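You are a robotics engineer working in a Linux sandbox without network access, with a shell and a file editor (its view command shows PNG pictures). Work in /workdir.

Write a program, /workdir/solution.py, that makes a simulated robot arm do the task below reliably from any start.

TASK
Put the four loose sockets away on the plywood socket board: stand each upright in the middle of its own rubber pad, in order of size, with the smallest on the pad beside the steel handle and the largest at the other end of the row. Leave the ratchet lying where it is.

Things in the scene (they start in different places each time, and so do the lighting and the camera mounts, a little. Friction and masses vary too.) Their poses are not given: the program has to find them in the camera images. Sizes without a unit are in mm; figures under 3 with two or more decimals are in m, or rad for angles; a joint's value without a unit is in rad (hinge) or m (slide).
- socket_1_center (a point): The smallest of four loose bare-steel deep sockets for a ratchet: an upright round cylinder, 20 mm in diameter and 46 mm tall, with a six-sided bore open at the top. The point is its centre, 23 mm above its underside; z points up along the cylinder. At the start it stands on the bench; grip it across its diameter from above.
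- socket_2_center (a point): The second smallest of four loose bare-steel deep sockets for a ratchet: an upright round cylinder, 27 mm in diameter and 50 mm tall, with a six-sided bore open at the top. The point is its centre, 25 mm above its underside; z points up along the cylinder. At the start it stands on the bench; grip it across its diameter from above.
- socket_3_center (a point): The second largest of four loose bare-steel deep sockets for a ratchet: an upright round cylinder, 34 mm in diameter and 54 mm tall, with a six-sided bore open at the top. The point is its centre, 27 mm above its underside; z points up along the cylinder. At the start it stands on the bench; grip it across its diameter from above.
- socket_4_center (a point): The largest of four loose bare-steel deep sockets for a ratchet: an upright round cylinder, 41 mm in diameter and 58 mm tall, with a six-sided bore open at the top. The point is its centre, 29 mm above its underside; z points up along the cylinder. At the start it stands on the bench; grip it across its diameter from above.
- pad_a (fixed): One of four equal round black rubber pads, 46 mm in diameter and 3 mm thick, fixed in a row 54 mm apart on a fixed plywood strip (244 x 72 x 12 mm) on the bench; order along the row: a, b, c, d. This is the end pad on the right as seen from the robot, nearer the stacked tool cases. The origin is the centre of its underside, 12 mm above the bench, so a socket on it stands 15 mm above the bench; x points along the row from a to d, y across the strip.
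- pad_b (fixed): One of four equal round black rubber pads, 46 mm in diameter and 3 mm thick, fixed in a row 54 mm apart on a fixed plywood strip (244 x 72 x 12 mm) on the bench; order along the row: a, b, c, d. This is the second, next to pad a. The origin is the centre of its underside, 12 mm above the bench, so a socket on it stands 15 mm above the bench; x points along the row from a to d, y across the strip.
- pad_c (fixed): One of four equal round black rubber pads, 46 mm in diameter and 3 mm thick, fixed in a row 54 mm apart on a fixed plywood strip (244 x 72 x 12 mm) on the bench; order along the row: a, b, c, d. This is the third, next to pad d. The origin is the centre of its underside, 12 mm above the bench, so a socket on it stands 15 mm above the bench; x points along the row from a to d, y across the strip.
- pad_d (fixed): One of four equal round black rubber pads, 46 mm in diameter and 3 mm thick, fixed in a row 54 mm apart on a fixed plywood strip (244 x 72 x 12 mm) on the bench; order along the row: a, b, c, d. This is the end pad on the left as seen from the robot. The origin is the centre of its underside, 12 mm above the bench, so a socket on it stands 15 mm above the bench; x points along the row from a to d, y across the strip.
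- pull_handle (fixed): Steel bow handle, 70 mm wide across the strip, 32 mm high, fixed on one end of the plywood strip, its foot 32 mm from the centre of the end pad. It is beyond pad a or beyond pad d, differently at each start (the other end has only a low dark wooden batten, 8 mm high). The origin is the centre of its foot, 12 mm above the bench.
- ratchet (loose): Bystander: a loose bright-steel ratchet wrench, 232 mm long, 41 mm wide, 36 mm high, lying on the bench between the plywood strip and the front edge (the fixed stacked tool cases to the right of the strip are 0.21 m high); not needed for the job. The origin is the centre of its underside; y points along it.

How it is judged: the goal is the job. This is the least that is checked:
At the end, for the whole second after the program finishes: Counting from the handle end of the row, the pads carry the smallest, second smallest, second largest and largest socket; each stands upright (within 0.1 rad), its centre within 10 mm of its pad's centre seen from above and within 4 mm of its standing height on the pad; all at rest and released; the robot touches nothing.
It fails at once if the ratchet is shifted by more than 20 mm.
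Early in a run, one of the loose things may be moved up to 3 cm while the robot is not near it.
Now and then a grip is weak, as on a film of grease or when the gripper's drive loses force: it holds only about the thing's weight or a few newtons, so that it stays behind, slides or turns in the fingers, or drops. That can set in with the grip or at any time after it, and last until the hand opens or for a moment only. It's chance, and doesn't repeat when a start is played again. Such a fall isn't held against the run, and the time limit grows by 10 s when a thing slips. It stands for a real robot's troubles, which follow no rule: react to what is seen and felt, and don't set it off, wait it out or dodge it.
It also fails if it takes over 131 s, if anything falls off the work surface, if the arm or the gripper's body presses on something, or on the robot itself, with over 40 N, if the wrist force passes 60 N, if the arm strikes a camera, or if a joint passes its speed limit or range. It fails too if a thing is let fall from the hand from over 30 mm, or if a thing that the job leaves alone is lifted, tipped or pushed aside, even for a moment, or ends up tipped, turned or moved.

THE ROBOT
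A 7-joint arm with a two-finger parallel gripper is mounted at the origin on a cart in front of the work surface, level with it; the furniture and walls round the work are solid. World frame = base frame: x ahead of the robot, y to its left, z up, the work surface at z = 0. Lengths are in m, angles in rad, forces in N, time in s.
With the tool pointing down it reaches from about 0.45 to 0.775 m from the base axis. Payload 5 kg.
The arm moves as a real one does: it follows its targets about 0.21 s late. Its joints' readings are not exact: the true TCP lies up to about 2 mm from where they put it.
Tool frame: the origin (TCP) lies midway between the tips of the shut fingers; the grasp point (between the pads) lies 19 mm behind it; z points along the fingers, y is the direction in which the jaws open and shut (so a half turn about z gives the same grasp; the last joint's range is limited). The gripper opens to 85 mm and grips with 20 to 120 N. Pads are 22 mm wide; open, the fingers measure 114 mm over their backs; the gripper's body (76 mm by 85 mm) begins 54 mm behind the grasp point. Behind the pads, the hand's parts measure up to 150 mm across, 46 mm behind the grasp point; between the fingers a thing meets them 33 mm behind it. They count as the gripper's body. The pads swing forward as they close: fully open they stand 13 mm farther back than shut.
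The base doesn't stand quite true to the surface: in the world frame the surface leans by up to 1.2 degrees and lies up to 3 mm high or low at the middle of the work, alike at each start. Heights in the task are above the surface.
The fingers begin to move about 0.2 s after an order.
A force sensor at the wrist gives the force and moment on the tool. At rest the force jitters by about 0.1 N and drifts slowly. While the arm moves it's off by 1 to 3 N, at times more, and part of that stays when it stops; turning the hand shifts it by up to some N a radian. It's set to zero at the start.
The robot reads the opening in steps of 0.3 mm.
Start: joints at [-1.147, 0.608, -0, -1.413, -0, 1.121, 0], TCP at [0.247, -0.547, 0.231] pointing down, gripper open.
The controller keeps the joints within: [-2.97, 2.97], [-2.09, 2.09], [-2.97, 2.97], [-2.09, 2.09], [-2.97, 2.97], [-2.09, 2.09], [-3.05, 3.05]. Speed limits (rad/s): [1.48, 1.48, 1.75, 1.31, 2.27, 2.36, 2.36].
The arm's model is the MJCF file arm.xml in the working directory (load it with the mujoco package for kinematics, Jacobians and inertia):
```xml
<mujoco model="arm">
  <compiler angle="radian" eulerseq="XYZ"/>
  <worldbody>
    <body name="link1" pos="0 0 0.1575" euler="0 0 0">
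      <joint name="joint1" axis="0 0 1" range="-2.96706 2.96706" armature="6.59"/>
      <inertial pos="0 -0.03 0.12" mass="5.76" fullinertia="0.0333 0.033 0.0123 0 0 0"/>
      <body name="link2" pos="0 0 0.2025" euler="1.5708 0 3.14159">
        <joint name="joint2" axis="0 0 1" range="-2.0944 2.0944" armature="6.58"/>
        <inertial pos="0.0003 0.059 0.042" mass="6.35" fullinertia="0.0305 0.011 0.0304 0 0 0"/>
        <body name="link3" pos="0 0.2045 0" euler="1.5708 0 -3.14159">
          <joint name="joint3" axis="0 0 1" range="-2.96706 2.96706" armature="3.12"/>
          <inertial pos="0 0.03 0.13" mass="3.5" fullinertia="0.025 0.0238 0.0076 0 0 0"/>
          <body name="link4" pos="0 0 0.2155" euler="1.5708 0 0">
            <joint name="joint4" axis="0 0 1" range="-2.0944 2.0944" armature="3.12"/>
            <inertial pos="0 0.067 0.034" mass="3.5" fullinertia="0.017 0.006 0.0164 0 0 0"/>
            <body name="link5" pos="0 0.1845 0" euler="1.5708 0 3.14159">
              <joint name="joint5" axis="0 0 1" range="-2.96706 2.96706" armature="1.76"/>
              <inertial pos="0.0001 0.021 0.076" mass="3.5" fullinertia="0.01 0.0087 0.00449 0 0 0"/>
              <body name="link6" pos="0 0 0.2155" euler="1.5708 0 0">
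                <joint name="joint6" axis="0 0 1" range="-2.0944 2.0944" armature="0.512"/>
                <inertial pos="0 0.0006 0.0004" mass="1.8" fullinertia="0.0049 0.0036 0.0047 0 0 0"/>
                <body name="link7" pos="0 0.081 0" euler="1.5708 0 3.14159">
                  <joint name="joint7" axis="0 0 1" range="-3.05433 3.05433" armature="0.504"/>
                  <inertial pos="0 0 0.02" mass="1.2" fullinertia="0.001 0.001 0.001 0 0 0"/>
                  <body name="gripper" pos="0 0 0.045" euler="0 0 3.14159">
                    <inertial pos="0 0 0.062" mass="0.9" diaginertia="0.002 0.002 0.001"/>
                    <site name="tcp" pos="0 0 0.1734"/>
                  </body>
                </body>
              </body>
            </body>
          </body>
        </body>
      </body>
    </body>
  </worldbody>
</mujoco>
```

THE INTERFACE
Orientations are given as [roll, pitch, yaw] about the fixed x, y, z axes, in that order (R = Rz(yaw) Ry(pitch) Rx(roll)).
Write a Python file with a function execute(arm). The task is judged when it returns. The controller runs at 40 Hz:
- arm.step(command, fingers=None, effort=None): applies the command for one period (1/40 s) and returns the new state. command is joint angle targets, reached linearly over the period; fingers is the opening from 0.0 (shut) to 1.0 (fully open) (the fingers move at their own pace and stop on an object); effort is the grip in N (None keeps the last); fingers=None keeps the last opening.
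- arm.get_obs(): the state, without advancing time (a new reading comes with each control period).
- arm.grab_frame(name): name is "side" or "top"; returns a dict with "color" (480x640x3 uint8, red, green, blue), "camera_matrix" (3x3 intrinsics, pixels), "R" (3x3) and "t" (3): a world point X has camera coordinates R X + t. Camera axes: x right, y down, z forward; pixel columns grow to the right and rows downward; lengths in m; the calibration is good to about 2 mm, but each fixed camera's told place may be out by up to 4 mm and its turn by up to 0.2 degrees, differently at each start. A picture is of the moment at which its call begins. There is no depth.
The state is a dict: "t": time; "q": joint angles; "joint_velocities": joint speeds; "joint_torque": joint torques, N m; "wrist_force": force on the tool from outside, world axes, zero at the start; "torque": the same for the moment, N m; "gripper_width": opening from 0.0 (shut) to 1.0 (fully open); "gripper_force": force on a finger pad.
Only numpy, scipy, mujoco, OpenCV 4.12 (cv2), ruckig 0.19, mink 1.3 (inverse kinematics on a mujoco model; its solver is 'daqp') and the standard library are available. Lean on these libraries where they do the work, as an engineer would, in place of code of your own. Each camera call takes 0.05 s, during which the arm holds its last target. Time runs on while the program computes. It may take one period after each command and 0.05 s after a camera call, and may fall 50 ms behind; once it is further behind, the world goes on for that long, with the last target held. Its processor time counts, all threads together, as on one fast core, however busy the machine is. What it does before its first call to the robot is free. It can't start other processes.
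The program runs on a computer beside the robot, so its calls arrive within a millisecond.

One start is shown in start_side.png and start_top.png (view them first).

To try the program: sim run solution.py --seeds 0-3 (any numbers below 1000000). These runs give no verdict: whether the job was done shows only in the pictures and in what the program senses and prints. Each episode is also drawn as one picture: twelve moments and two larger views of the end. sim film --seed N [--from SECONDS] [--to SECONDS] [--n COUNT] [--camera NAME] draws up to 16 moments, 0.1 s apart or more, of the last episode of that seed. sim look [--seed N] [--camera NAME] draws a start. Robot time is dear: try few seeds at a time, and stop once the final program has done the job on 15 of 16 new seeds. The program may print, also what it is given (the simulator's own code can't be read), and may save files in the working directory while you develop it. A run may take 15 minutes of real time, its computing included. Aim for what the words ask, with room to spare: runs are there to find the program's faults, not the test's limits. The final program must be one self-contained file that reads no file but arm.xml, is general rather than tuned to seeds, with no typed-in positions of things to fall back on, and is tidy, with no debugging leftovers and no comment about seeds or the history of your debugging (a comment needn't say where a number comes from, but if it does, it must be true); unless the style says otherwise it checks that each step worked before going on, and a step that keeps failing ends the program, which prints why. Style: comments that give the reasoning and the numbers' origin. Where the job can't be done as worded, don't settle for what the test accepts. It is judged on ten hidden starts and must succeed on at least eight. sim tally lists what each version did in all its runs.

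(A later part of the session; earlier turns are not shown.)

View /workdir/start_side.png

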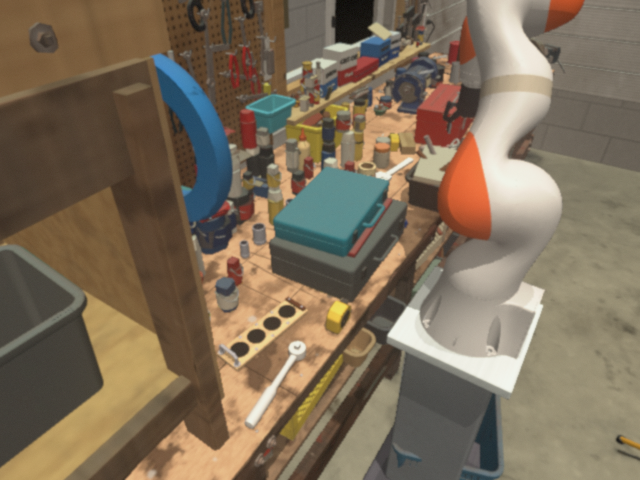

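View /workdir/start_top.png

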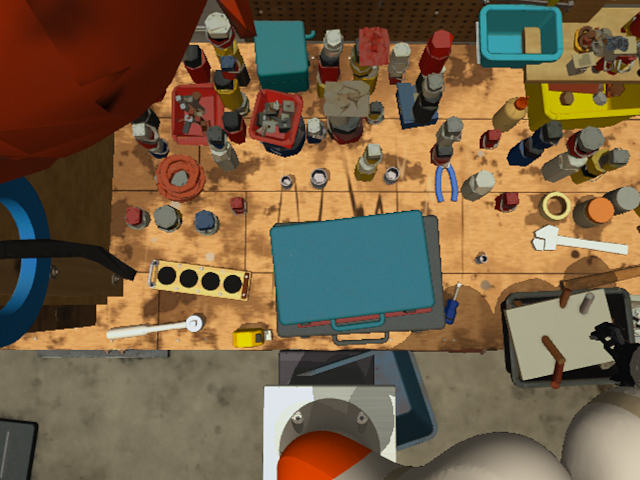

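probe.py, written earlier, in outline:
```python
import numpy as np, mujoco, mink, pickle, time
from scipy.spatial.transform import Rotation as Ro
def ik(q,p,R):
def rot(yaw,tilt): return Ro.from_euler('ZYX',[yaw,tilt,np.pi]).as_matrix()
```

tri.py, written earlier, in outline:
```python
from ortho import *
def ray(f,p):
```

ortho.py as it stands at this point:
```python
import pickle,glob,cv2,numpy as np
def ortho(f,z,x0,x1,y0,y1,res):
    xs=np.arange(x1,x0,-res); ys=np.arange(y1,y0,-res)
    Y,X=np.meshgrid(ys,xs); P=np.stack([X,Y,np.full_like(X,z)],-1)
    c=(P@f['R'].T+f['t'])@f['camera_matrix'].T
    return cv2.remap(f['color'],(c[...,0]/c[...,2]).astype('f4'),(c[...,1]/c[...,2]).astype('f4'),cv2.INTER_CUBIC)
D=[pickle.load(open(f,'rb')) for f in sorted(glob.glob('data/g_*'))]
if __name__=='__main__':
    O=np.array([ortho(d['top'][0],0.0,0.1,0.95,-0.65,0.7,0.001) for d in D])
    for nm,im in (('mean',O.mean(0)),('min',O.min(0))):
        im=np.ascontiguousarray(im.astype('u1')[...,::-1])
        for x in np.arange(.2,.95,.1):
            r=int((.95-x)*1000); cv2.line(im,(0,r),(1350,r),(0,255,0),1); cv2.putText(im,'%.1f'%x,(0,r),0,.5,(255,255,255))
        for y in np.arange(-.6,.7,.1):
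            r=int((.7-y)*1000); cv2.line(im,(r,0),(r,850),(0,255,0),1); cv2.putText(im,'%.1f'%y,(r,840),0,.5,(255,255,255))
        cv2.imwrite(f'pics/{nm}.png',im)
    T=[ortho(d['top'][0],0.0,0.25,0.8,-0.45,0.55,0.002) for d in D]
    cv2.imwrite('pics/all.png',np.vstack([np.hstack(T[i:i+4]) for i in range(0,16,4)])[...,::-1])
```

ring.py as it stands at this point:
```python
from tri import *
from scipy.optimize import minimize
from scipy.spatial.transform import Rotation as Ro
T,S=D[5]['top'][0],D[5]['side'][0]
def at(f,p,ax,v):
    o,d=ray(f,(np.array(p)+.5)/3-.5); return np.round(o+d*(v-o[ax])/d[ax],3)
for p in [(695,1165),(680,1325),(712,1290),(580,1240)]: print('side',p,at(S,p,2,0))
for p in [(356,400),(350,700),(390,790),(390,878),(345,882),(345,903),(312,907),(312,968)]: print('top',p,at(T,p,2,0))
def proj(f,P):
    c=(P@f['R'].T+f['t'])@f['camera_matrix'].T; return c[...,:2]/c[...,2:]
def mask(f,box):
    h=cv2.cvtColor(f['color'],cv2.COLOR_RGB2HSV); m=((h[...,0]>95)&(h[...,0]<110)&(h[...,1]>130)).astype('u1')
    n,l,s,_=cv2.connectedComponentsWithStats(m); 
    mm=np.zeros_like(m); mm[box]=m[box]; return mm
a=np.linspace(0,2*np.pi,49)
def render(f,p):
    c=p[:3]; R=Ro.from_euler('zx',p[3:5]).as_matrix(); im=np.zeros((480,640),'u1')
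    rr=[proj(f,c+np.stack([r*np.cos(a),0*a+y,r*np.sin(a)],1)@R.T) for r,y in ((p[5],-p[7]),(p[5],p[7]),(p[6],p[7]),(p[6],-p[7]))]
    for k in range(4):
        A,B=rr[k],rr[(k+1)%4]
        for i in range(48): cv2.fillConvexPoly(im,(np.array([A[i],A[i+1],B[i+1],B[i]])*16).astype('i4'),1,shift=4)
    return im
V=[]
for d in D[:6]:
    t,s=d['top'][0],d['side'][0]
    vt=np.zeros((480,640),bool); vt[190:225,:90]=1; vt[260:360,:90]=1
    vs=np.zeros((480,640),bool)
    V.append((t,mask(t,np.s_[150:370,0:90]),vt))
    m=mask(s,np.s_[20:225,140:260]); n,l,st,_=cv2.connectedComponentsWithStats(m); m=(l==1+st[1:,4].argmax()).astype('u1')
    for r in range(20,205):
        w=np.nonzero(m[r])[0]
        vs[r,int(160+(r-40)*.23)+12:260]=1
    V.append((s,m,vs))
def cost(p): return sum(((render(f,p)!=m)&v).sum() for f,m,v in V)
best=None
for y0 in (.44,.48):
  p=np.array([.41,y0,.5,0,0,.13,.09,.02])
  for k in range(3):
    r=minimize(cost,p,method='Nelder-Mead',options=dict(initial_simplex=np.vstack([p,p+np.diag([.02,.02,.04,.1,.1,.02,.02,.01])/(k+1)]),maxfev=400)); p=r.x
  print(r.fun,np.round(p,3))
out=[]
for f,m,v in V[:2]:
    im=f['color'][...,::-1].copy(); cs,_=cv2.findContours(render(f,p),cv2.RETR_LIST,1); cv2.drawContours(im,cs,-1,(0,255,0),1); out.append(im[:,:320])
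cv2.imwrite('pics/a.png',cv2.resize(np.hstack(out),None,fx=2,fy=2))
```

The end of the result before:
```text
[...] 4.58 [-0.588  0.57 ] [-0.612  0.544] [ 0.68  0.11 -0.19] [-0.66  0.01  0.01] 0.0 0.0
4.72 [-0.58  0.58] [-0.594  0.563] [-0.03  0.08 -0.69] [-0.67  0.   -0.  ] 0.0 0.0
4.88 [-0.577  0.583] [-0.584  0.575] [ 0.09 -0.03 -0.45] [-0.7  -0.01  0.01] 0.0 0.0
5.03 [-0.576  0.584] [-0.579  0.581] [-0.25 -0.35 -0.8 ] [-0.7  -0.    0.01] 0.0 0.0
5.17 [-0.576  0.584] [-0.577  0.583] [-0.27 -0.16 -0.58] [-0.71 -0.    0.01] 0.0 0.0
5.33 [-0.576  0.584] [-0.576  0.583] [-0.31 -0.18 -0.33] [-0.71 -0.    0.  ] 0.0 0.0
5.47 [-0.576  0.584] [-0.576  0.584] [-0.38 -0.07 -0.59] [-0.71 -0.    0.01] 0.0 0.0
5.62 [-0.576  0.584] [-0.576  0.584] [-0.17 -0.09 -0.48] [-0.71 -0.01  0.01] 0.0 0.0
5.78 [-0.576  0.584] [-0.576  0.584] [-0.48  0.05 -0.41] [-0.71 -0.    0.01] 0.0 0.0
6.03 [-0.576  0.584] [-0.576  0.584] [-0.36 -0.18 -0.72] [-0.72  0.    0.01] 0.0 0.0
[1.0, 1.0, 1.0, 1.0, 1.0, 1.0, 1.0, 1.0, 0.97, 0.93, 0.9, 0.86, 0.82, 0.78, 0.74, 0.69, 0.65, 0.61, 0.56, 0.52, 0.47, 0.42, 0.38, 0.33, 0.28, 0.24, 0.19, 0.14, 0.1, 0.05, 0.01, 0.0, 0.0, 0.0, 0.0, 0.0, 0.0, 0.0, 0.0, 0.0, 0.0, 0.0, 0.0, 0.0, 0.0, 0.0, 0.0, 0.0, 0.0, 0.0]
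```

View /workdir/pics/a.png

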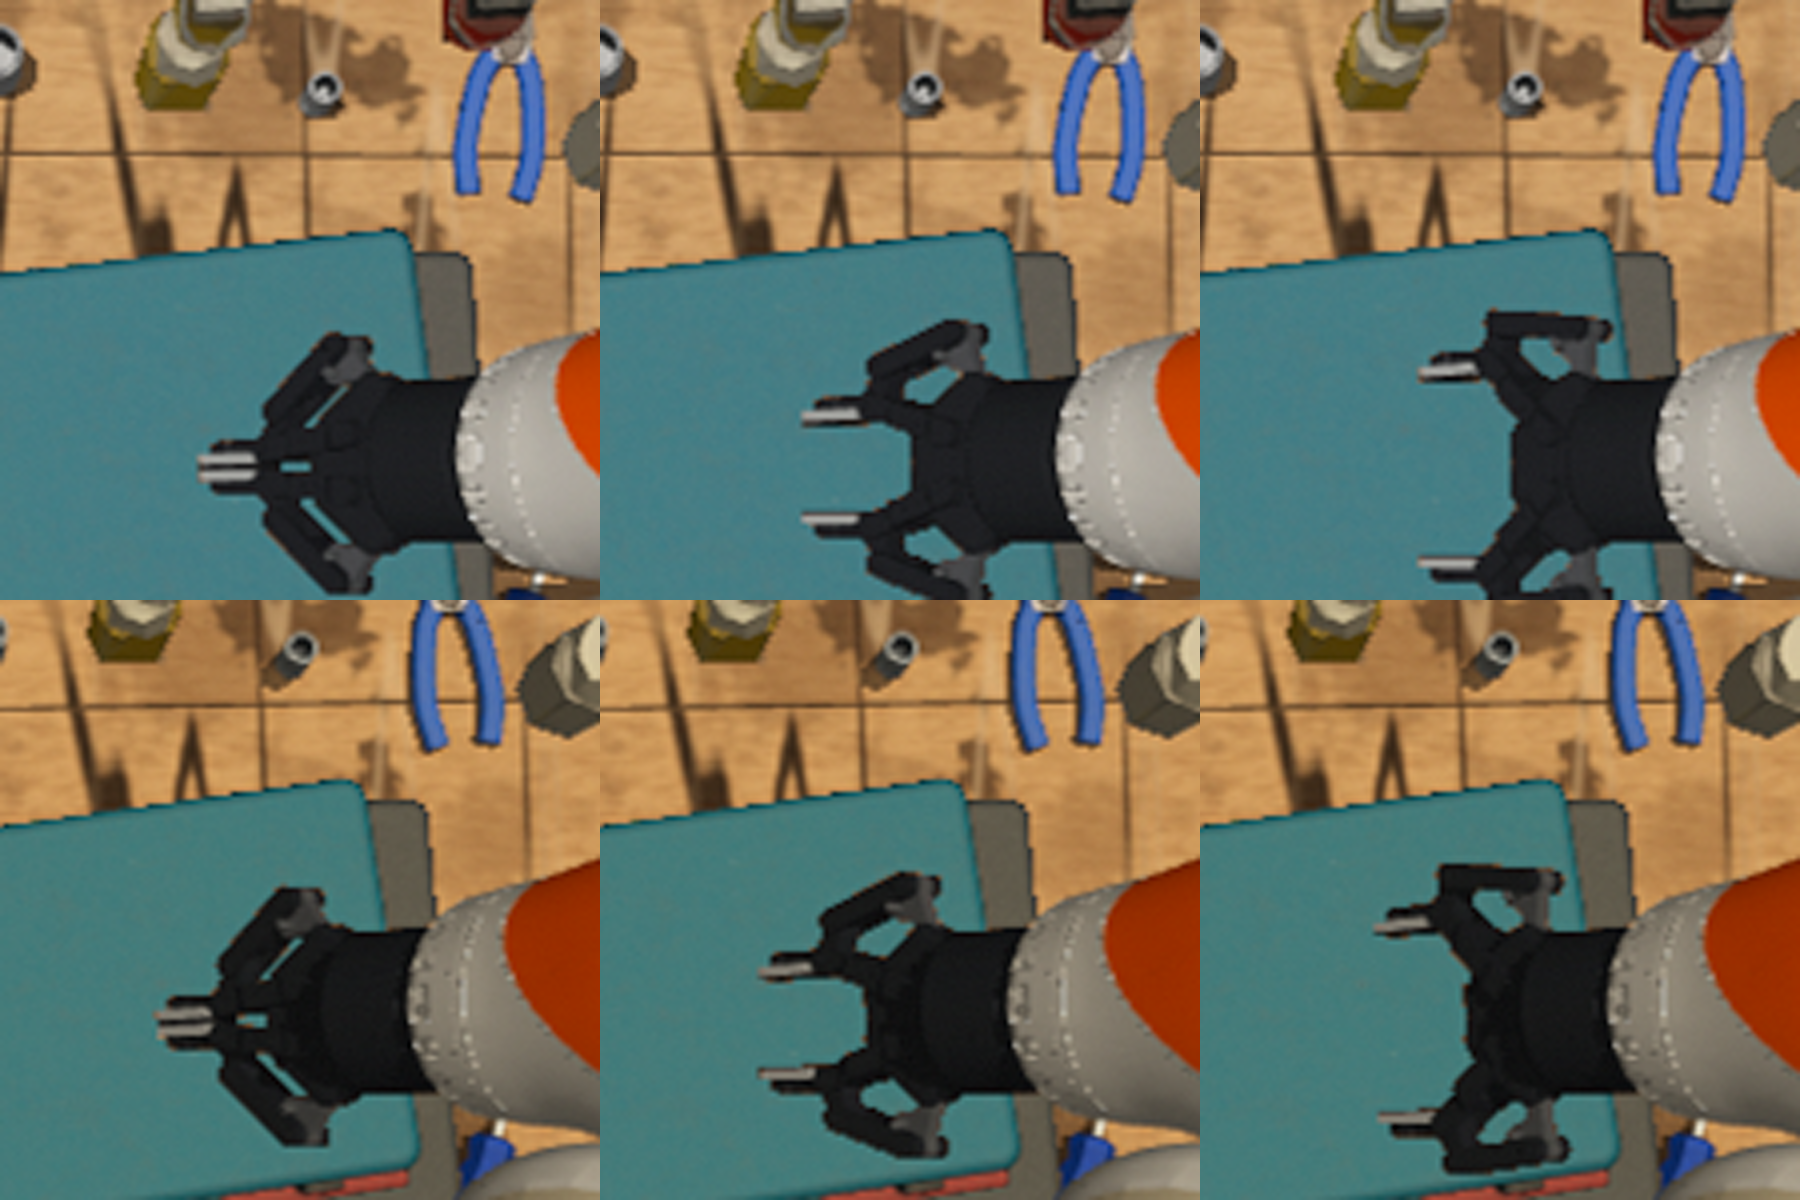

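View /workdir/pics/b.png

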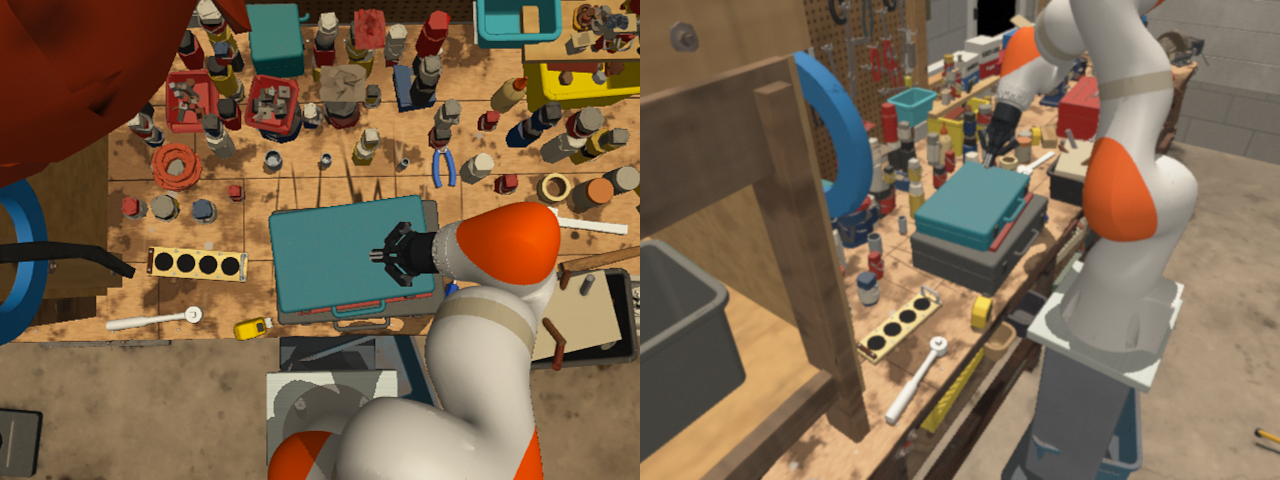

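```bash
cd /workdir; cat > hand.py <<'E'
from probe import *
import glob,cv2
out,log=pickle.load(open(sorted(glob.glob('data/p_*'))[1],'rb')); R=[]
for o,f,_ in out[2:]:
    c.update(o['q']); T=c.get_transform_frame_to_world('tcp','site'); p,M=T.translation(),T.rotation().as_matrix()
    s,y=np.meshgrid(np.arange(-.04,.4,.0005),np.arange(-.1,.1,.0005))
    P=p-(s+.019)[...,None]*M[:,2]+y[...,None]*M[:,1]; k=(P@f['R'].T+f['t'])@f['camera_matrix'].T
    im=cv2.remap(f['color'],(k[...,0]/k[...,2]).astype('f4'),(k[...,1]/k[...,2]).astype('f4'),cv2.INTER_CUBIC)
    for i in range(0,880,40): cv2.line(im,(i,0),(i,400),(255,255,0) if i==80 else (0,200,0),1); cv2.putText(im,str(i//2-40),(i,12),0,.4,(255,255,255))
    for i in range(0,400,40): cv2.line(im,(0,i),(880,i),(0,200,0),1)
    R.append(im)
cv2.imwrite('pics/a.png',np.vstack(R)[...,::-1])
from tri import *
T,S=D[5]['top'][0],D[5]['side'][0]
E
python hand.py
```

View /workdir/pics/a.png

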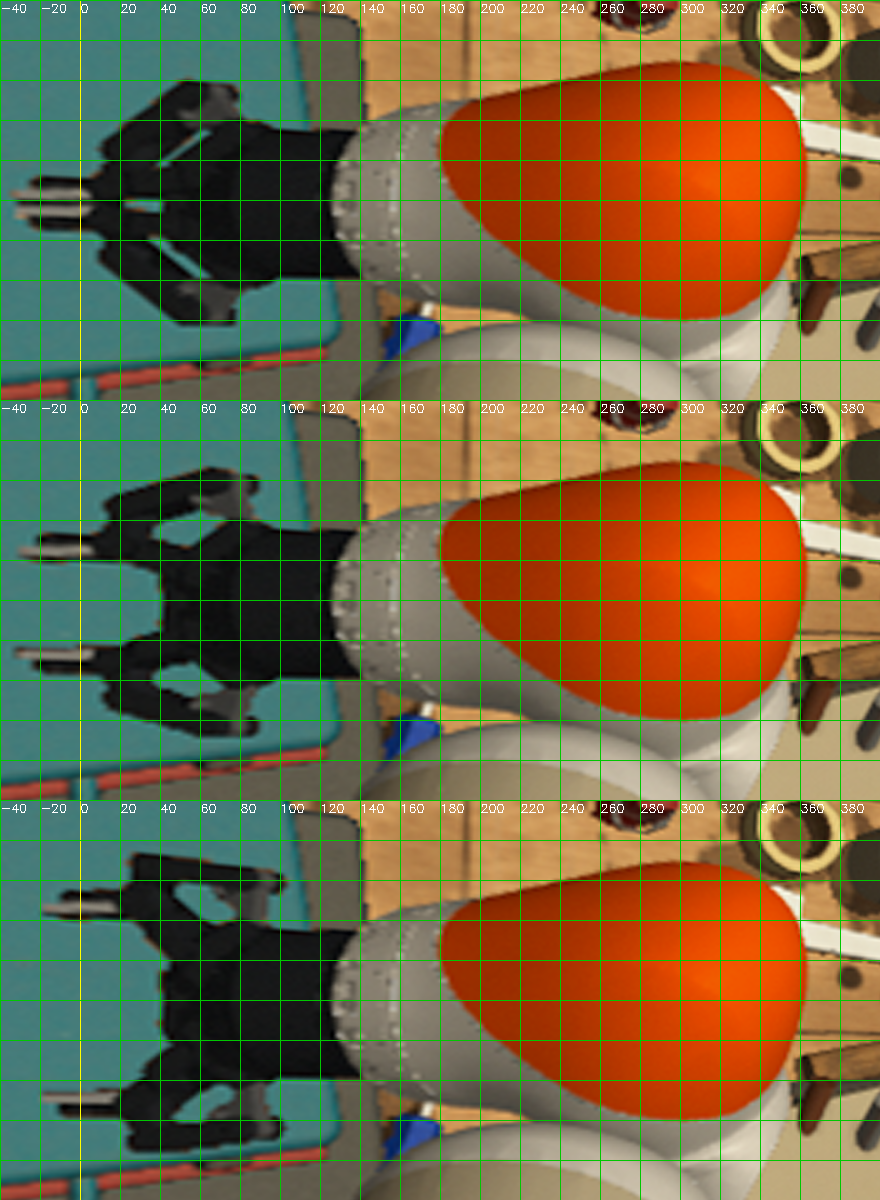

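```bash
cd /workdir; cat > vis.py <<'E'
import itertools
from dataclasses import dataclass

import cv2
import numpy as np

DIAMETER = (0.020, 0.027, 0.034, 0.041)
HEIGHT = (0.046, 0.050, 0.054, 0.058)
PAD_TOP, PAD_RADIUS, PAD_PITCH = 0.015, 0.023, 0.054
CASE_TOP = 0.21
BENCH_CENTRE, BENCH_HALF = np.array([0.52, 0.0]), np.array([0.30, 0.60])


class Failure(Exception):
    pass


def unit(angle):
    return np.array([np.cos(angle), np.sin(angle)])


class Grid:
    """A level raster round a centre: rows run along x, columns along y."""

    def __init__(self, centre, half, step):
        self.n = np.round(np.broadcast_to(half, 2) / step).astype(int)
        self.origin, self.step = np.asarray(centre[:2], float) - self.n * step, step
        self.shape = tuple(2 * self.n + 1)

    def xy(self, index):
        return self.origin + np.asarray(index) * self.step

    def index(self, xy):
        return (np.asarray(xy) - self.origin) / self.step

    def points(self):
        return self.xy(np.moveaxis(np.indices(self.shape), 0, -1))

    def polygon(self, xy):
        """The filled convex hull of some points, as a mask."""
        mask = np.zeros(self.shape, np.uint8)
        corners = np.round(self.index(xy)[:, ::-1] * 16).astype(np.int32)
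        return cv2.fillConvexPoly(mask, cv2.convexHull(corners), 1, shift=4)


class Picture:
    def __init__(self, frame, shift=(0.0, 0.0)):
        self.K, self.R = np.asarray(frame["camera_matrix"]), np.asarray(frame["R"])
        self.eye = -self.R.T @ frame["t"] + np.append(shift, 0.0)
        rgb = frame["color"].astype(np.float32)
        r, g, b = cv2.split(rgb)
        self.light = np.log(r + g + b + 30)
        self.warm = (r - b) / (r + b + 10)
        self.green = (2 * g - r - b) / (2 * g + r + b + 20)
        warm, green = (self.level(c, Grid(BENCH_CENTRE, BENCH_HALF, 0.01), 0.0) for c in (self.warm, self.green))
        wooden = warm > 0.2
        self.wood = np.median(warm[wooden])
        wood_green = np.median(green[wooden])
        self.bench = ((np.abs(self.warm - self.wood) < 0.4 * self.wood + 0.03) & (np.abs(self.green - wood_green) < 0.045)).astype(np.float32)
        off = np.hypot(self.warm - (self.wood - 0.33), 2 * self.green)
        self.grey = np.clip((0.28 - off) / 0.16, 0, 1).astype(np.float32)

    def level(self, image, grid, z):
        """The image resampled onto a grid at height z."""
        H = self.K @ self.R @ np.array([[0, grid.step, grid.origin[0] - self.eye[0]],
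                                        [grid.step, 0, grid.origin[1] - self.eye[1]],
                                        [0, 0, z - self.eye[2]]])
        return cv2.warpPerspective(image, H, grid.shape[::-1], flags=cv2.INTER_LINEAR | cv2.WARP_INVERSE_MAP)

    def cast(self, points, z):
        """Where the lines of sight through some points cross height z."""
        rays = np.asarray(points) - self.eye
        return self.eye[:2] + rays[..., :2] * (z - self.eye[2]) / rays[..., 2:]


def peaks(score, spacing, floor):
    top = (score == cv2.dilate(score, np.ones((spacing, spacing)))) & (score > floor)
    found = np.argwhere(top)
    return found[np.argsort(-score[top])]


def edge_kernel(mask, width):
    """Weights for: mean in a band just inside the outline less mean in a band just outside."""
    inside = cv2.distanceTransform(mask, cv2.DIST_L2, 5)
    outside = cv2.distanceTransform(1 - mask, cv2.DIST_L2, 5)
    a, b = (inside > 0) & (inside <= width), (outside > 0) & (outside <= width)
    return (a / a.sum() - b / b.sum()).astype(np.float32)


def disc(radius, step, margin):
    grid = Grid((0, 0), radius + margin, step)
    return (np.linalg.norm(grid.points(), axis=-1) <= radius).astype(np.uint8)


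def find_pads(pic):
    grid = Grid(BENCH_CENTRE, BENCH_HALF, 0.002)
    kernel = edge_kernel(disc(PAD_RADIUS, grid.step, 0.008), 2.5)
    score = cv2.filter2D(-pic.level(pic.light, grid, PAD_TOP), -1, kernel)
    spots = grid.xy(peaks(score, 11, 0.2)[:20])
    steps = np.arange(4) - 1.5
    best, row = 0.0, None
    for a, b in itertools.combinations(spots, 2):
        if abs(np.linalg.norm(a - b) - 3 * PAD_PITCH) < 0.006:
            trial = np.linspace(a, b, 4)
            worst = score[tuple(np.round(grid.index(trial)).astype(int).T)].min()
            if worst > best:
                best, row = worst, trial
    if best < 0.25:
        raise Failure("the row of four pads is not in the picture")
    for i, xy in enumerate(row):
        fine = Grid(xy, 0.036, 0.0005)
        s = cv2.matchTemplate(-pic.level(pic.light, fine, PAD_TOP), edge_kernel(disc(PAD_RADIUS, fine.step, 0.006), 6), cv2.TM_CCORR)
        row[i] = xy + (np.array(np.unravel_index(s.argmax(), s.shape)) - s.shape[0] // 2) * fine.step
    along = steps @ row
    along /= np.linalg.norm(along)
    row = row.mean(0) + np.outer(steps, along) * PAD_PITCH
    across = np.array([-along[1], along[0]])
    steel = []
    for end, sign in ((row[0], -1), (row[3], 1)):
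        g = Grid(end, 0.06, 0.001)
        bar = end + sign * 0.032 * along + np.outer(np.linspace(-0.02, 0.02, 21), across)
        steel.append(pic.level(pic.grey, g, 0.040)[tuple(np.round(g.index(bar)).astype(int).T)].mean())
    if abs(steel[0] - steel[1]) < 0.25:
        raise Failure("can't tell which end of the board has the handle")
    return (row if steel[0] > steel[1] else row[::-1]), best, steel


def outline(centre, axis, size):
    """Points round both ends of a socket."""
    a = np.cross(axis, (0, 0, 1) if abs(axis[2]) < 0.5 else (1, 0, 0))
    a /= np.linalg.norm(a)
    ring = unit(np.linspace(0, 2 * np.pi, 32, endpoint=False)).T @ [a, np.cross(axis, a)] * DIAMETER[size] / 2
    return np.vstack([centre + ring + s * HEIGHT[size] / 2 * np.asarray(axis) for s in (-1, 1)])


def rim_kernel(size, step, margin):
    r = np.linalg.norm(Grid((0, 0), DIAMETER[size] / 2 + margin, step).points(), axis=-1) - DIAMETER[size] / 2
    a, b = np.exp(-((r + 0.0012) / 0.001) ** 2), np.exp(-((r + 0.0045) / 0.001) ** 2)
    return (a / a.sum() - b / b.sum()).astype(np.float32)


def fit_standing(pic, xy, size, floor=0.0):
    step, margin, top = 0.001, 0.028, floor + HEIGHT[size]
    half = DIAMETER[size] / 2 + margin
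    shape = Grid(xy, half, step).polygon(pic.cast(outline(np.append(xy, floor + HEIGHT[size] / 2), (0, 0, 1), size), top))
    grid = Grid(xy, half + 0.014, step)
    edge = cv2.matchTemplate(pic.level(pic.grey, grid, top), edge_kernel(shape, 4), cv2.TM_CCORR)
    rim = cv2.matchTemplate(pic.level(pic.light, grid, top), rim_kernel(size, step, margin), cv2.TM_CCORR)
    s = edge + np.minimum(rim, 0.3)
    i = np.unravel_index(s.argmax(), s.shape)
    return s[i], xy + (np.array(i) - np.array(s.shape) // 2) * step, edge[i], rim[i]


def candidates(pic):
    grid = Grid(BENCH_CENTRE, BENCH_HALF, 0.002)
    grey = pic.level(pic.grey, grid, 0.025)
    score = np.max([cv2.filter2D(grey, -1, edge_kernel(disc(d / 2 + 0.003, grid.step, 0.012), 5)) for d in DIAMETER], 0)
    spots = grid.xy(peaks(score, 11, 0.3))
    return [s for s in spots if 0.42 < np.hypot(*s) < 0.79]
E
cat > tv.py <<'E'
from ortho import *; from vis import *; import time
for n,d in enumerate(D):
    t=time.time(); p=Picture(d['top'][0]); t1=time.time(); row,b,st=find_pads(p); t2=time.time(); C=candidates(p); t3=time.time()
    F=[[fit_standing(p,c,k) for k in range(4)] for c in C]; t4=time.time()
    print(n,'wood %.2f'%p.wood,np.round(row[[0,3]].ravel(),3),'%.2f'%b,np.round(st,2),len(C),np.round([t1-t,t2-t1,t3-t2,t4-t3],2))
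    F.sort(key=lambda f:-max(x[0] for x in f))
    print('    ',' | '.join('%d (%.2f %.2f) %.2f+%.2f /%.2f'%(k:=int(np.argmax([x[0] for x in f])),*f[k][1],f[k][2],f[k][3],sorted(x[0] for x in f)[-2]) for f in F[:6]))
im=[]
for n in (0,16,20,25):
    p=Picture(D[n]['top'][0]); im.append(np.hstack([D[n]['top'][0]['color'][100:360,80:560,::-1]]+[np.dstack([(255*a[100:360,80:560]).astype('u1')]*3) for a in (p.bench,p.grey)]))
cv2.imwrite('pics/a.png',cv2.resize(np.vstack(im),None,fx=1.35,fy=1.35))
E
python tv.py
```

View /workdir/pics/a.png

```text
Traceback (most recent call last):
  File "/workdir/tv.py", line 4, in <module>
    F=[[fit_standing(p,c,k) for k in range(4)] for c in C]; t4=time.time()
        ~~~~~~~~~~~~^^^^^^^
  File "/workdir/vis.py", line 145, in fit_standing
    shape = Grid(xy, half, step).polygon(pic.cast(outline(np.append(xy, floor + HEIGHT[size] / 2), (0, 0, 1), size), top))
                                                  ~~~~~~~^^^^^^^^^^^^^^^^^^^^^^^^^^^^^^^^^^^^^^^^^^^^^^^^^^^^^^^^^^
  File "/workdir/vis.py", line 131, in outline
    a /= np.linalg.norm(a)
numpy._core._exceptions._UFuncOutputCastingError: Cannot cast ufunc 'divide' output from dtype('float64') to dtype('int64') with casting rule 'same_kind'
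```

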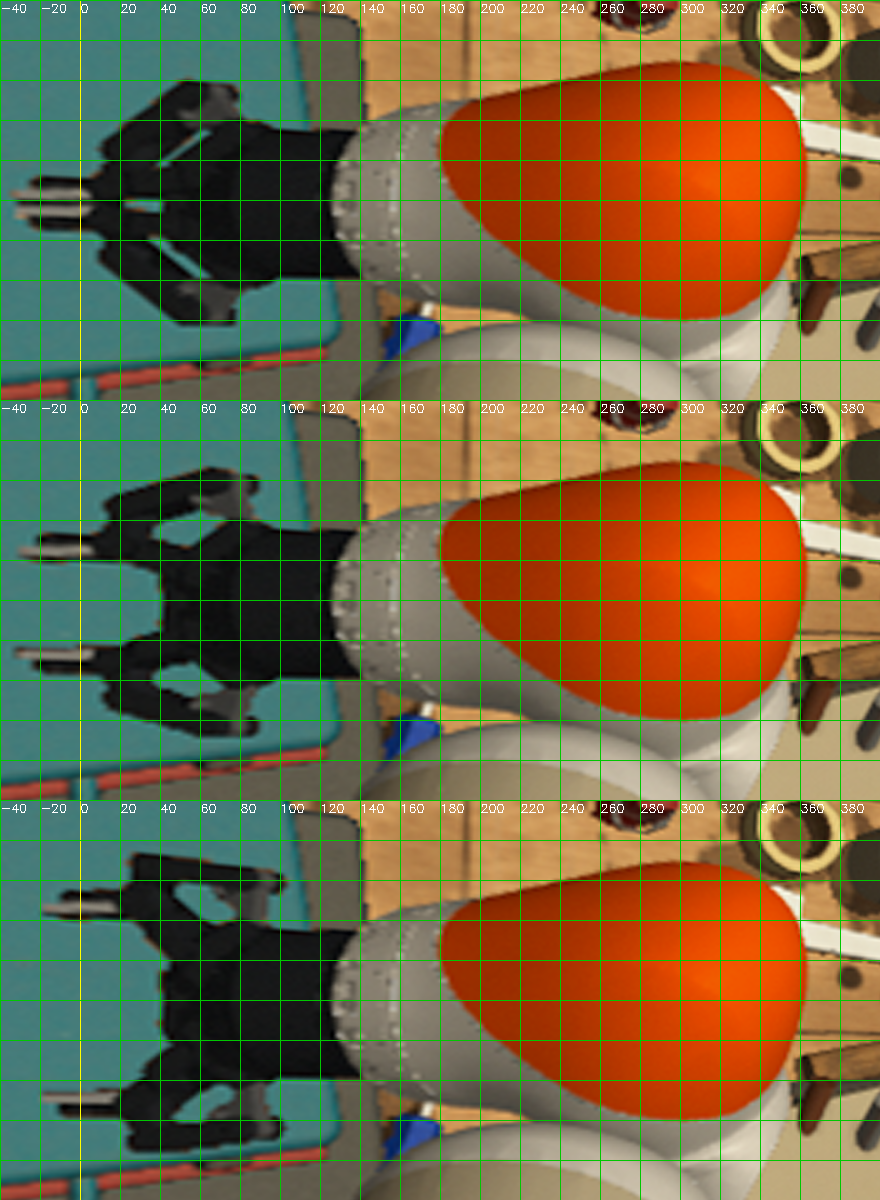

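```bash
cd /workdir; sed -i 's/(0, 0, 1) if abs(axis\[2\]) < 0.5 else (1, 0, 0)/(0, 0, 1.0) if abs(axis[2]) < 0.5 else (1.0, 0, 0)/' vis.py; python tv.py
```

View /workdir/pics/a.png

```text
0 wood 0.34 [0.396 0.217 0.455 0.368] 1.03 [1.   0.01] 69 [0.03 0.02 0.04 0.74]
     3 (0.66 0.13) 0.72+0.36 /0.66 | 2 (0.68 0.03) 0.72+0.29 /0.67 | 0 (0.67 -0.17) 0.70+0.46 /0.51 | 1 (0.48 -0.37) 0.69+0.37 /0.68 | 2 (0.44 0.32) 0.49+0.29 /0.65 | 2 (0.45 0.37) 0.47+0.32 /0.65
1 wood 0.39 [0.408 0.246 0.422 0.408] 1.14 [0.01 1.  ] 70 [0.01 0.02 0.04 0.83]
     0 (0.66 -0.16) 0.70+0.55 /0.49 | 1 (0.66 0.01) 0.70+0.37 /0.68 | 3 (0.66 0.14) 0.69+0.37 /0.68 | 2 (0.49 -0.37) 0.68+0.44 /0.69 | 2 (0.41 0.30) 0.48+0.33 /0.62 | 2 (0.42 0.35) 0.46+0.30 /0.65
2 wood 0.36 [0.385 0.218 0.44  0.37 ] 1.18 [1.   0.03] 68 [0.01 0.02 0.04 0.76]
     2 (0.67 0.02) 0.74+0.37 /0.67 | 1 (0.46 -0.39) 0.71+0.41 /0.66 | 0 (0.67 -0.17) 0.70+0.60 /0.49 | 3 (0.66 0.14) 0.70+0.45 /0.66 | 2 (0.40 0.27) 0.53+0.26 /0.64 | 2 (0.42 0.32) 0.49+0.34 /0.59
3 wood 0.35 [0.458 0.379 0.402 0.227] 1.15 [1.   0.12] 72 [0.01 0.02 0.03 0.85]
     2 (0.67 0.00) 0.70+0.34 /0.67 | 3 (0.66 0.11) 0.69+0.33 /0.65 | 0 (0.65 -0.19) 0.67+0.44 /0.54 | 1 (0.46 -0.38) 0.66+0.42 /0.68 | 2 (0.42 0.28) 0.50+0.35 /0.63 | 2 (0.44 0.33) 0.47+0.34 /0.64
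4 wood 0.33 [0.419 0.366 0.387 0.207] 1.01 [1.   0.08] 69 [0.01 0.02 0.05 0.98]
     2 (0.49 -0.39) 0.69+0.34 /0.68 | 1 (0.66 0.13) 0.67+0.32 /0.69 | 0 (0.67 -0.19) 0.65+0.34 /0.53 | 3 (0.68 0.01) 0.68+0.27 /0.69 | 2 (0.42 0.36) 0.48+0.34 /0.63 | 2 (0.41 0.31) 0.47+0.32 /0.59
5 wood 0.38 [0.451 0.393 0.405 0.238] 1.13 [1.   0.12] 72 [0.01 0.03 0.06 0.97]
     2 (0.65 -0.19) 0.68+0.31 /0.66 | 3 (0.66 -0.01) 0.67+0.33 /0.66 | 1 (0.66 0.11) 0.66+0.38 /0.67 | 0 (0.46 -0.37) 0.65+0.75 /0.54 | 2 (0.42 0.29) 0.51+0.34 /0.59 | 2 (0.44 0.34) 0.47+0.31 /0.61
6 wood 0.33 [0.399 0.215 0.44  0.372] 0.87 [0. 1.] 65 [0.01 0.02 0.05 0.82]
     0 (0.66 0.02) 0.68+0.45 /0.53 | 1 (0.67 0.11) 0.67+0.32 /0.64 | 2 (0.48 -0.38) 0.66+0.36 /0.63 | 3 (0.67 -0.18) 0.67+0.27 /0.61 | 2 (0.43 0.32) 0.38+0.29 /0.55 | 2 (0.44 0.37) 0.35+0.29 /0.60
7 wood 0.35 [0.399 0.243 0.447 0.398] 1.23 [0.02 1.  ] 72 [0.01 0.02 0.05 0.89]
     0 (0.65 -0.16) 0.69+0.49 /0.53 | 1 (0.65 0.02) 0.67+0.30 /0.68 | 3 (0.48 -0.38) 0.67+0.43 /0.68 | 2 (0.67 0.13) 0.66+0.35 /0.68 | 2 (0.42 0.29) 0.49+0.35 /0.59 | 2 (0.43 0.34) 0.47+0.36 /0.62
8 wood 0.35 [0.447 0.374 0.425 0.214] 1.08 [1.   0.07] 66 [0.01 0.02 0.05 0.84]
     3 (0.69 -0.01) 0.69+0.36 /0.66 | 1 (0.67 -0.19) 0.68+0.38 /0.66 | 2 (0.67 0.14) 0.68+0.43 /0.67 | 0 (0.46 -0.38) 0.67+0.75 /0.56 | 2 (0.44 0.32) 0.51+0.33 /0.60 | 2 (0.43 0.27) 0.49+0.34 /0.62
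9 wood 0.39 [0.4   0.243 0.421 0.404] 1.08 [1.   0.03] 72 [0.01 0.03 0.05 0.95]
     3 (0.66 0.15) 0.71+0.35 /0.66 | 0 (0.65 -0.20) 0.71+0.52 /0.53 | 1 (0.67 0.02) 0.69+0.39 /0.66 | 2 (0.47 -0.38) 0.68+0.39 /0.67 | 2 (0.41 0.35) 0.47+0.30 /0.63 | 2 (0.41 0.30) 0.50+0.27 /0.64
10 wood 0.36 [0.46  0.368 0.408 0.214] 0.88 [1.   0.14] 69 [0.01 0.02 0.04 0.84]
     3 (0.66 0.00) 0.70+0.30 /0.61 | 2 (0.48 -0.39) 0.69+0.32 /0.66 | 0 (0.66 -0.18) 0.69+0.38 /0.50 | 1 (0.67 0.12) 0.68+0.29 /0.67 | 3 (0.41 0.22) 0.44+0.33 /0.61 | 2 (0.46 0.36) 0.36+0.30 /0.54
11 wood 0.33 [0.435 0.402 0.384 0.248] 1.16 [1.   0.15] 70 [0.01 0.02 0.04 0.92]
     2 (0.46 -0.37) 0.71+0.39 /0.68 | 0 (0.65 0.11) 0.69+0.44 /0.53 | 3 (0.65 -0.19) 0.68+0.30 /0.64 | 1 (0.68 -0.01) 0.67+0.38 /0.67 | 2 (0.40 0.30) 0.51+0.36 /0.63 | 2 (0.38 0.25) 0.49+0.35 /0.65
12 wood 0.35 [0.427 0.376 0.37  0.225] 1.10 [1.   0.09] 72 [0.01 0.02 0.05 0.96]
     2 (0.66 -0.18) 0.74+0.44 /0.65 | 3 (0.64 0.12) 0.72+0.51 /0.66 | 1 (0.46 -0.38) 0.72+0.49 /0.66 | 0 (0.65 0.02) 0.70+0.58 /0.57 | 2 (0.41 0.32) 0.48+0.32 /0.61 | 2 (0.39 0.28) 0.48+0.30 /0.65
13 wood 0.33 [0.409 0.241 0.456 0.396] 0.87 [0.01 1.  ] 68 [0.01 0.02 0.05 0.84]
     0 (0.66 -0.17) 0.71+0.36 /0.44 | 2 (0.46 -0.39) 0.70+0.30 /0.66 | 3 (0.66 0.14) 0.71+0.29 /0.65 | 1 (0.66 -0.02) 0.70+0.31 /0.67 | 2 (0.42 0.29) 0.38+0.27 /0.57 | 2 (0.44 0.34) 0.34+0.31 /0.52
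14 wood 0.36 [0.418 0.22  0.436 0.381] 1.13 [0.01 1.  ] 69 [0.01 0.02 0.04 0.85]
     3 (0.65 0.12) 0.71+0.32 /0.59 | 1 (0.46 -0.36) 0.71+0.50 /0.68 | 0 (0.65 0.03) 0.70+0.43 /0.58 | 2 (0.66 -0.15) 0.68+0.34 /0.61 | 2 (0.43 0.33) 0.49+0.31 /0.62 | 2 (0.42 0.27) 0.49+0.29 /0.65
15 wood 0.34 [0.395 0.243 0.451 0.395] 0.85 [0. 1.] 67 [0.01 0.02 0.04 0.83]
     2 (0.49 -0.39) 0.68+0.36 /0.63 | 1 (0.65 -0.18) 0.66+0.36 /0.65 | 3 (0.66 0.15) 0.65+0.30 /0.65 | 0 (0.65 -0.02) 0.64+0.41 /0.52 | 3 (0.40 0.23) 0.23+0.28 /0.47 | 2 (0.41 0.29) 0.20+0.30 /0.44
16 wood 0.41 [0.447 0.367 0.405 0.21 ] 0.89 [1.   0.11] 68 [0.01 0.02 0.04 0.94]
     0 (0.65 0.01) 0.67+0.52 /0.52 | 2 (0.49 -0.39) 0.67+0.33 /0.65 | 1 (0.66 0.11) 0.67+0.36 /0.69 | 3 (0.65 -0.16) 0.69+0.25 /0.65 | 3 (0.41 0.21) 0.47+0.32 /0.59 | 2 (0.45 0.36) 0.38+0.29 /0.59
17 wood 0.35 [0.397 0.218 0.439 0.374] 1.14 [1. 0.] 71 [0.01 0.03 0.07 0.87]
     3 (0.65 0.13) 0.70+0.39 /0.66 | 1 (0.66 -0.20) 0.68+0.36 /0.68 | 0 (0.68 0.03) 0.66+0.57 /0.55 | 2 (0.48 -0.40) 0.66+0.47 /0.68 | 2 (0.41 0.27) 0.50+0.30 /0.66 | 2 (0.42 0.32) 0.49+0.32 /0.63
18 wood 0.36 [0.443 0.392 0.388 0.239] 1.13 [0.11 1.  ] 71 [0.01 0.03 0.05 0.81]
     1 (0.48 -0.38) 0.70+0.37 /0.69 | 3 (0.65 -0.01) 0.70+0.34 /0.67 | 2 (0.65 0.12) 0.69+0.36 /0.67 | 0 (0.67 -0.18) 0.69+0.38 /0.54 | 2 (0.41 0.29) 0.52+0.32 /0.60 | 2 (0.42 0.34) 0.45+0.37 /0.64
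19 wood 0.35 [0.388 0.25  0.444 0.402] 0.92 [0. 1.] 74 [0.01 0.02 0.04 0.73]
     0 (0.68 0.03) 0.67+0.38 /0.54 | 2 (0.48 -0.37) 0.65+0.35 /0.69 | 1 (0.67 0.13) 0.64+0.30 /0.67 | 3 (0.67 -0.17) 0.65+0.29 /0.67 | 2 (0.43 0.35) 0.35+0.31 /0.55 | 2 (0.39 0.25) 0.35+0.28 /0.63
20 wood 0.34 [0.391 0.217 0.425 0.376] 0.89 [0.01 1.  ] 66 [0.01 0.02 0.04 0.76]
     0 (0.65 0.01) 0.74+0.55 /0.53 | 2 (0.65 0.14) 0.73+0.48 /0.65 | 1 (0.66 -0.17) 0.71+0.45 /0.64 | 3 (0.46 -0.40) 0.69+0.44 /0.62 | 2 (0.41 0.32) 0.46+0.33 /0.64 | 3 (0.39 0.22) 0.42+0.31 /0.64
21 wood 0.33 [0.403 0.236 0.458 0.388] 0.85 [0. 1.] 70 [0.01 0.02 0.04 0.81]
     1 (0.47 -0.37) 0.68+0.58 /0.69 | 3 (0.66 -0.17) 0.68+0.28 /0.66 | 2 (0.65 0.15) 0.64+0.31 /0.68 | 0 (0.66 0.02) 0.61+0.41 /0.50 | 3 (0.40 0.24) 0.29+0.31 /0.57 | 2 (0.44 0.34) 0.29+0.29 /0.48
22 wood 0.36 [0.427 0.368 0.399 0.208] 1.13 [0.1 1. ] 68 [0.01 0.03 0.04 0.77]
     3 (0.66 -0.16) 0.70+0.32 /0.64 | 0 (0.65 -0.01) 0.69+0.39 /0.54 | 2 (0.48 -0.38) 0.68+0.33 /0.69 | 1 (0.65 0.15) 0.67+0.42 /0.67 | 2 (0.42 0.31) 0.48+0.34 /0.60 | 2 (0.43 0.36) 0.43+0.30 /0.66
23 wood 0.39 [0.4   0.23  0.453 0.383] 1.14 [0.98 0.01] 67 [0.01 0.02 0.04 0.81]
     2 (0.49 -0.37) 0.74+0.44 /0.65 | 0 (0.67 0.02) 0.73+0.61 /0.54 | 3 (0.67 -0.18) 0.72+0.34 /0.64 | 1 (0.65 0.15) 0.72+0.49 /0.67 | 2 (0.43 0.33) 0.46+0.34 /0.64 | 2 (0.42 0.28) 0.45+0.38 /0.67
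24 wood 0.34 [0.425 0.383 0.39  0.225] 1.15 [1.   0.13] 70 [0.01 0.02 0.04 0.87]
     2 (0.65 0.12) 0.70+0.47 /0.65 | 3 (0.66 -0.18) 0.70+0.34 /0.66 | 1 (0.47 -0.36) 0.68+0.49 /0.66 | 0 (0.65 -0.01) 0.64+0.68 /0.53 | 2 (0.41 0.33) 0.46+0.36 /0.58 | 2 (0.40 0.28) 0.45+0.30 /0.58
25 wood 0.35 [0.422 0.356 0.381 0.2  ] 0.83 [1.   0.12] 66 [0.01 0.03 0.05 0.78]
     1 (0.66 -0.20) 0.71+0.34 /0.64 | 3 (0.66 0.14) 0.69+0.46 /0.66 | 2 (0.47 -0.39) 0.68+0.43 /0.65 | 0 (0.66 -0.02) 0.66+0.51 /0.52 | 3 (0.38 0.20) 0.43+0.36 /0.52 | 3 (0.40 0.25) 0.29+0.33 /0.52
26 wood 0.32 [0.401 0.213 0.427 0.373] 1.00 [1.   0.02] 66 [0.01 0.02 0.04 0.78]
     0 (0.46 -0.38) 0.67+0.40 /0.51 | 2 (0.64 0.11) 0.69+0.28 /0.66 | 1 (0.65 0.01) 0.67+0.27 /0.68 | 3 (0.66 -0.16) 0.63+0.21 /0.60 | 2 (0.41 0.27) 0.50+0.28 /0.63 | 2 (0.42 0.32) 0.45+0.30 /0.61
27 wood 0.36 [0.448 0.371 0.404 0.214] 1.10 [1.   0.11] 70 [0.01 0.03 0.05 0.96]
     1 (0.65 -0.16) 0.73+0.38 /0.67 | 2 (0.46 -0.39) 0.72+0.43 /0.67 | 3 (0.67 0.12) 0.72+0.39 /0.65 | 0 (0.67 -0.01) 0.70+0.63 /0.54 | 2 (0.43 0.32) 0.49+0.30 /0.62 | 2 (0.42 0.27) 0.45+0.31 /0.68
28 wood 0.31 [0.457 0.4   0.4   0.249] 1.15 [1.  0.1] 70 [0.01 0.03 0.05 0.96]
     3 (0.67 0.03) 0.71+0.38 /0.66 | 2 (0.65 -0.19) 0.69+0.29 /0.66 | 1 (0.67 0.14) 0.67+0.53 /0.66 | 0 (0.50 -0.36) 0.66+0.73 /0.54 | 2 (0.42 0.30) 0.53+0.31 /0.62 | 2 (0.40 0.25) 0.50+0.28 /0.67
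29 wood 0.37 [0.422 0.381 0.375 0.226] 1.11 [1.   0.13] 71 [0.01 0.03 0.05 0.93]
     3 (0.64 -0.17) 0.74+0.31 /0.63 | 2 (0.47 -0.38) 0.71+0.33 /0.67 | 1 (0.66 0.12) 0.70+0.31 /0.68 | 0 (0.66 -0.02) 0.69+0.37 /0.54 | 2 (0.39 0.28) 0.53+0.26 /0.64 | 2 (0.41 0.33) 0.47+0.36 /0.63
30 wood 0.33 [0.42  0.375 0.389 0.216] 0.87 [1.  0.1] 70 [0.01 0.03 0.06 0.95]
     3 (0.65 0.03) 0.72+0.40 /0.66 | 2 (0.47 -0.39) 0.71+0.58 /0.66 | 0 (0.65 -0.18) 0.68+0.61 /0.53 | 1 (0.66 0.13) 0.68+0.47 /0.66 | 2 (0.41 0.32) 0.45+0.32 /0.56 | 3 (0.39 0.22) 0.42+0.35 /0.66
31 wood 0.36 [0.455 0.364 0.418 0.206] 1.19 [0.16 1.  ] 69 [0.01 0.02 0.04 0.98]
     1 (0.66 0.13) 0.72+0.49 /0.66 | 3 (0.65 -0.18) 0.71+0.35 /0.65 | 0 (0.68 0.01) 0.70+0.73 /0.57 | 2 (0.49 -0.36) 0.69+0.52 /0.66 | 2 (0.44 0.31) 0.48+0.35 /0.61 | 2 (0.43 0.26) 0.45+0.32 /0.68
```

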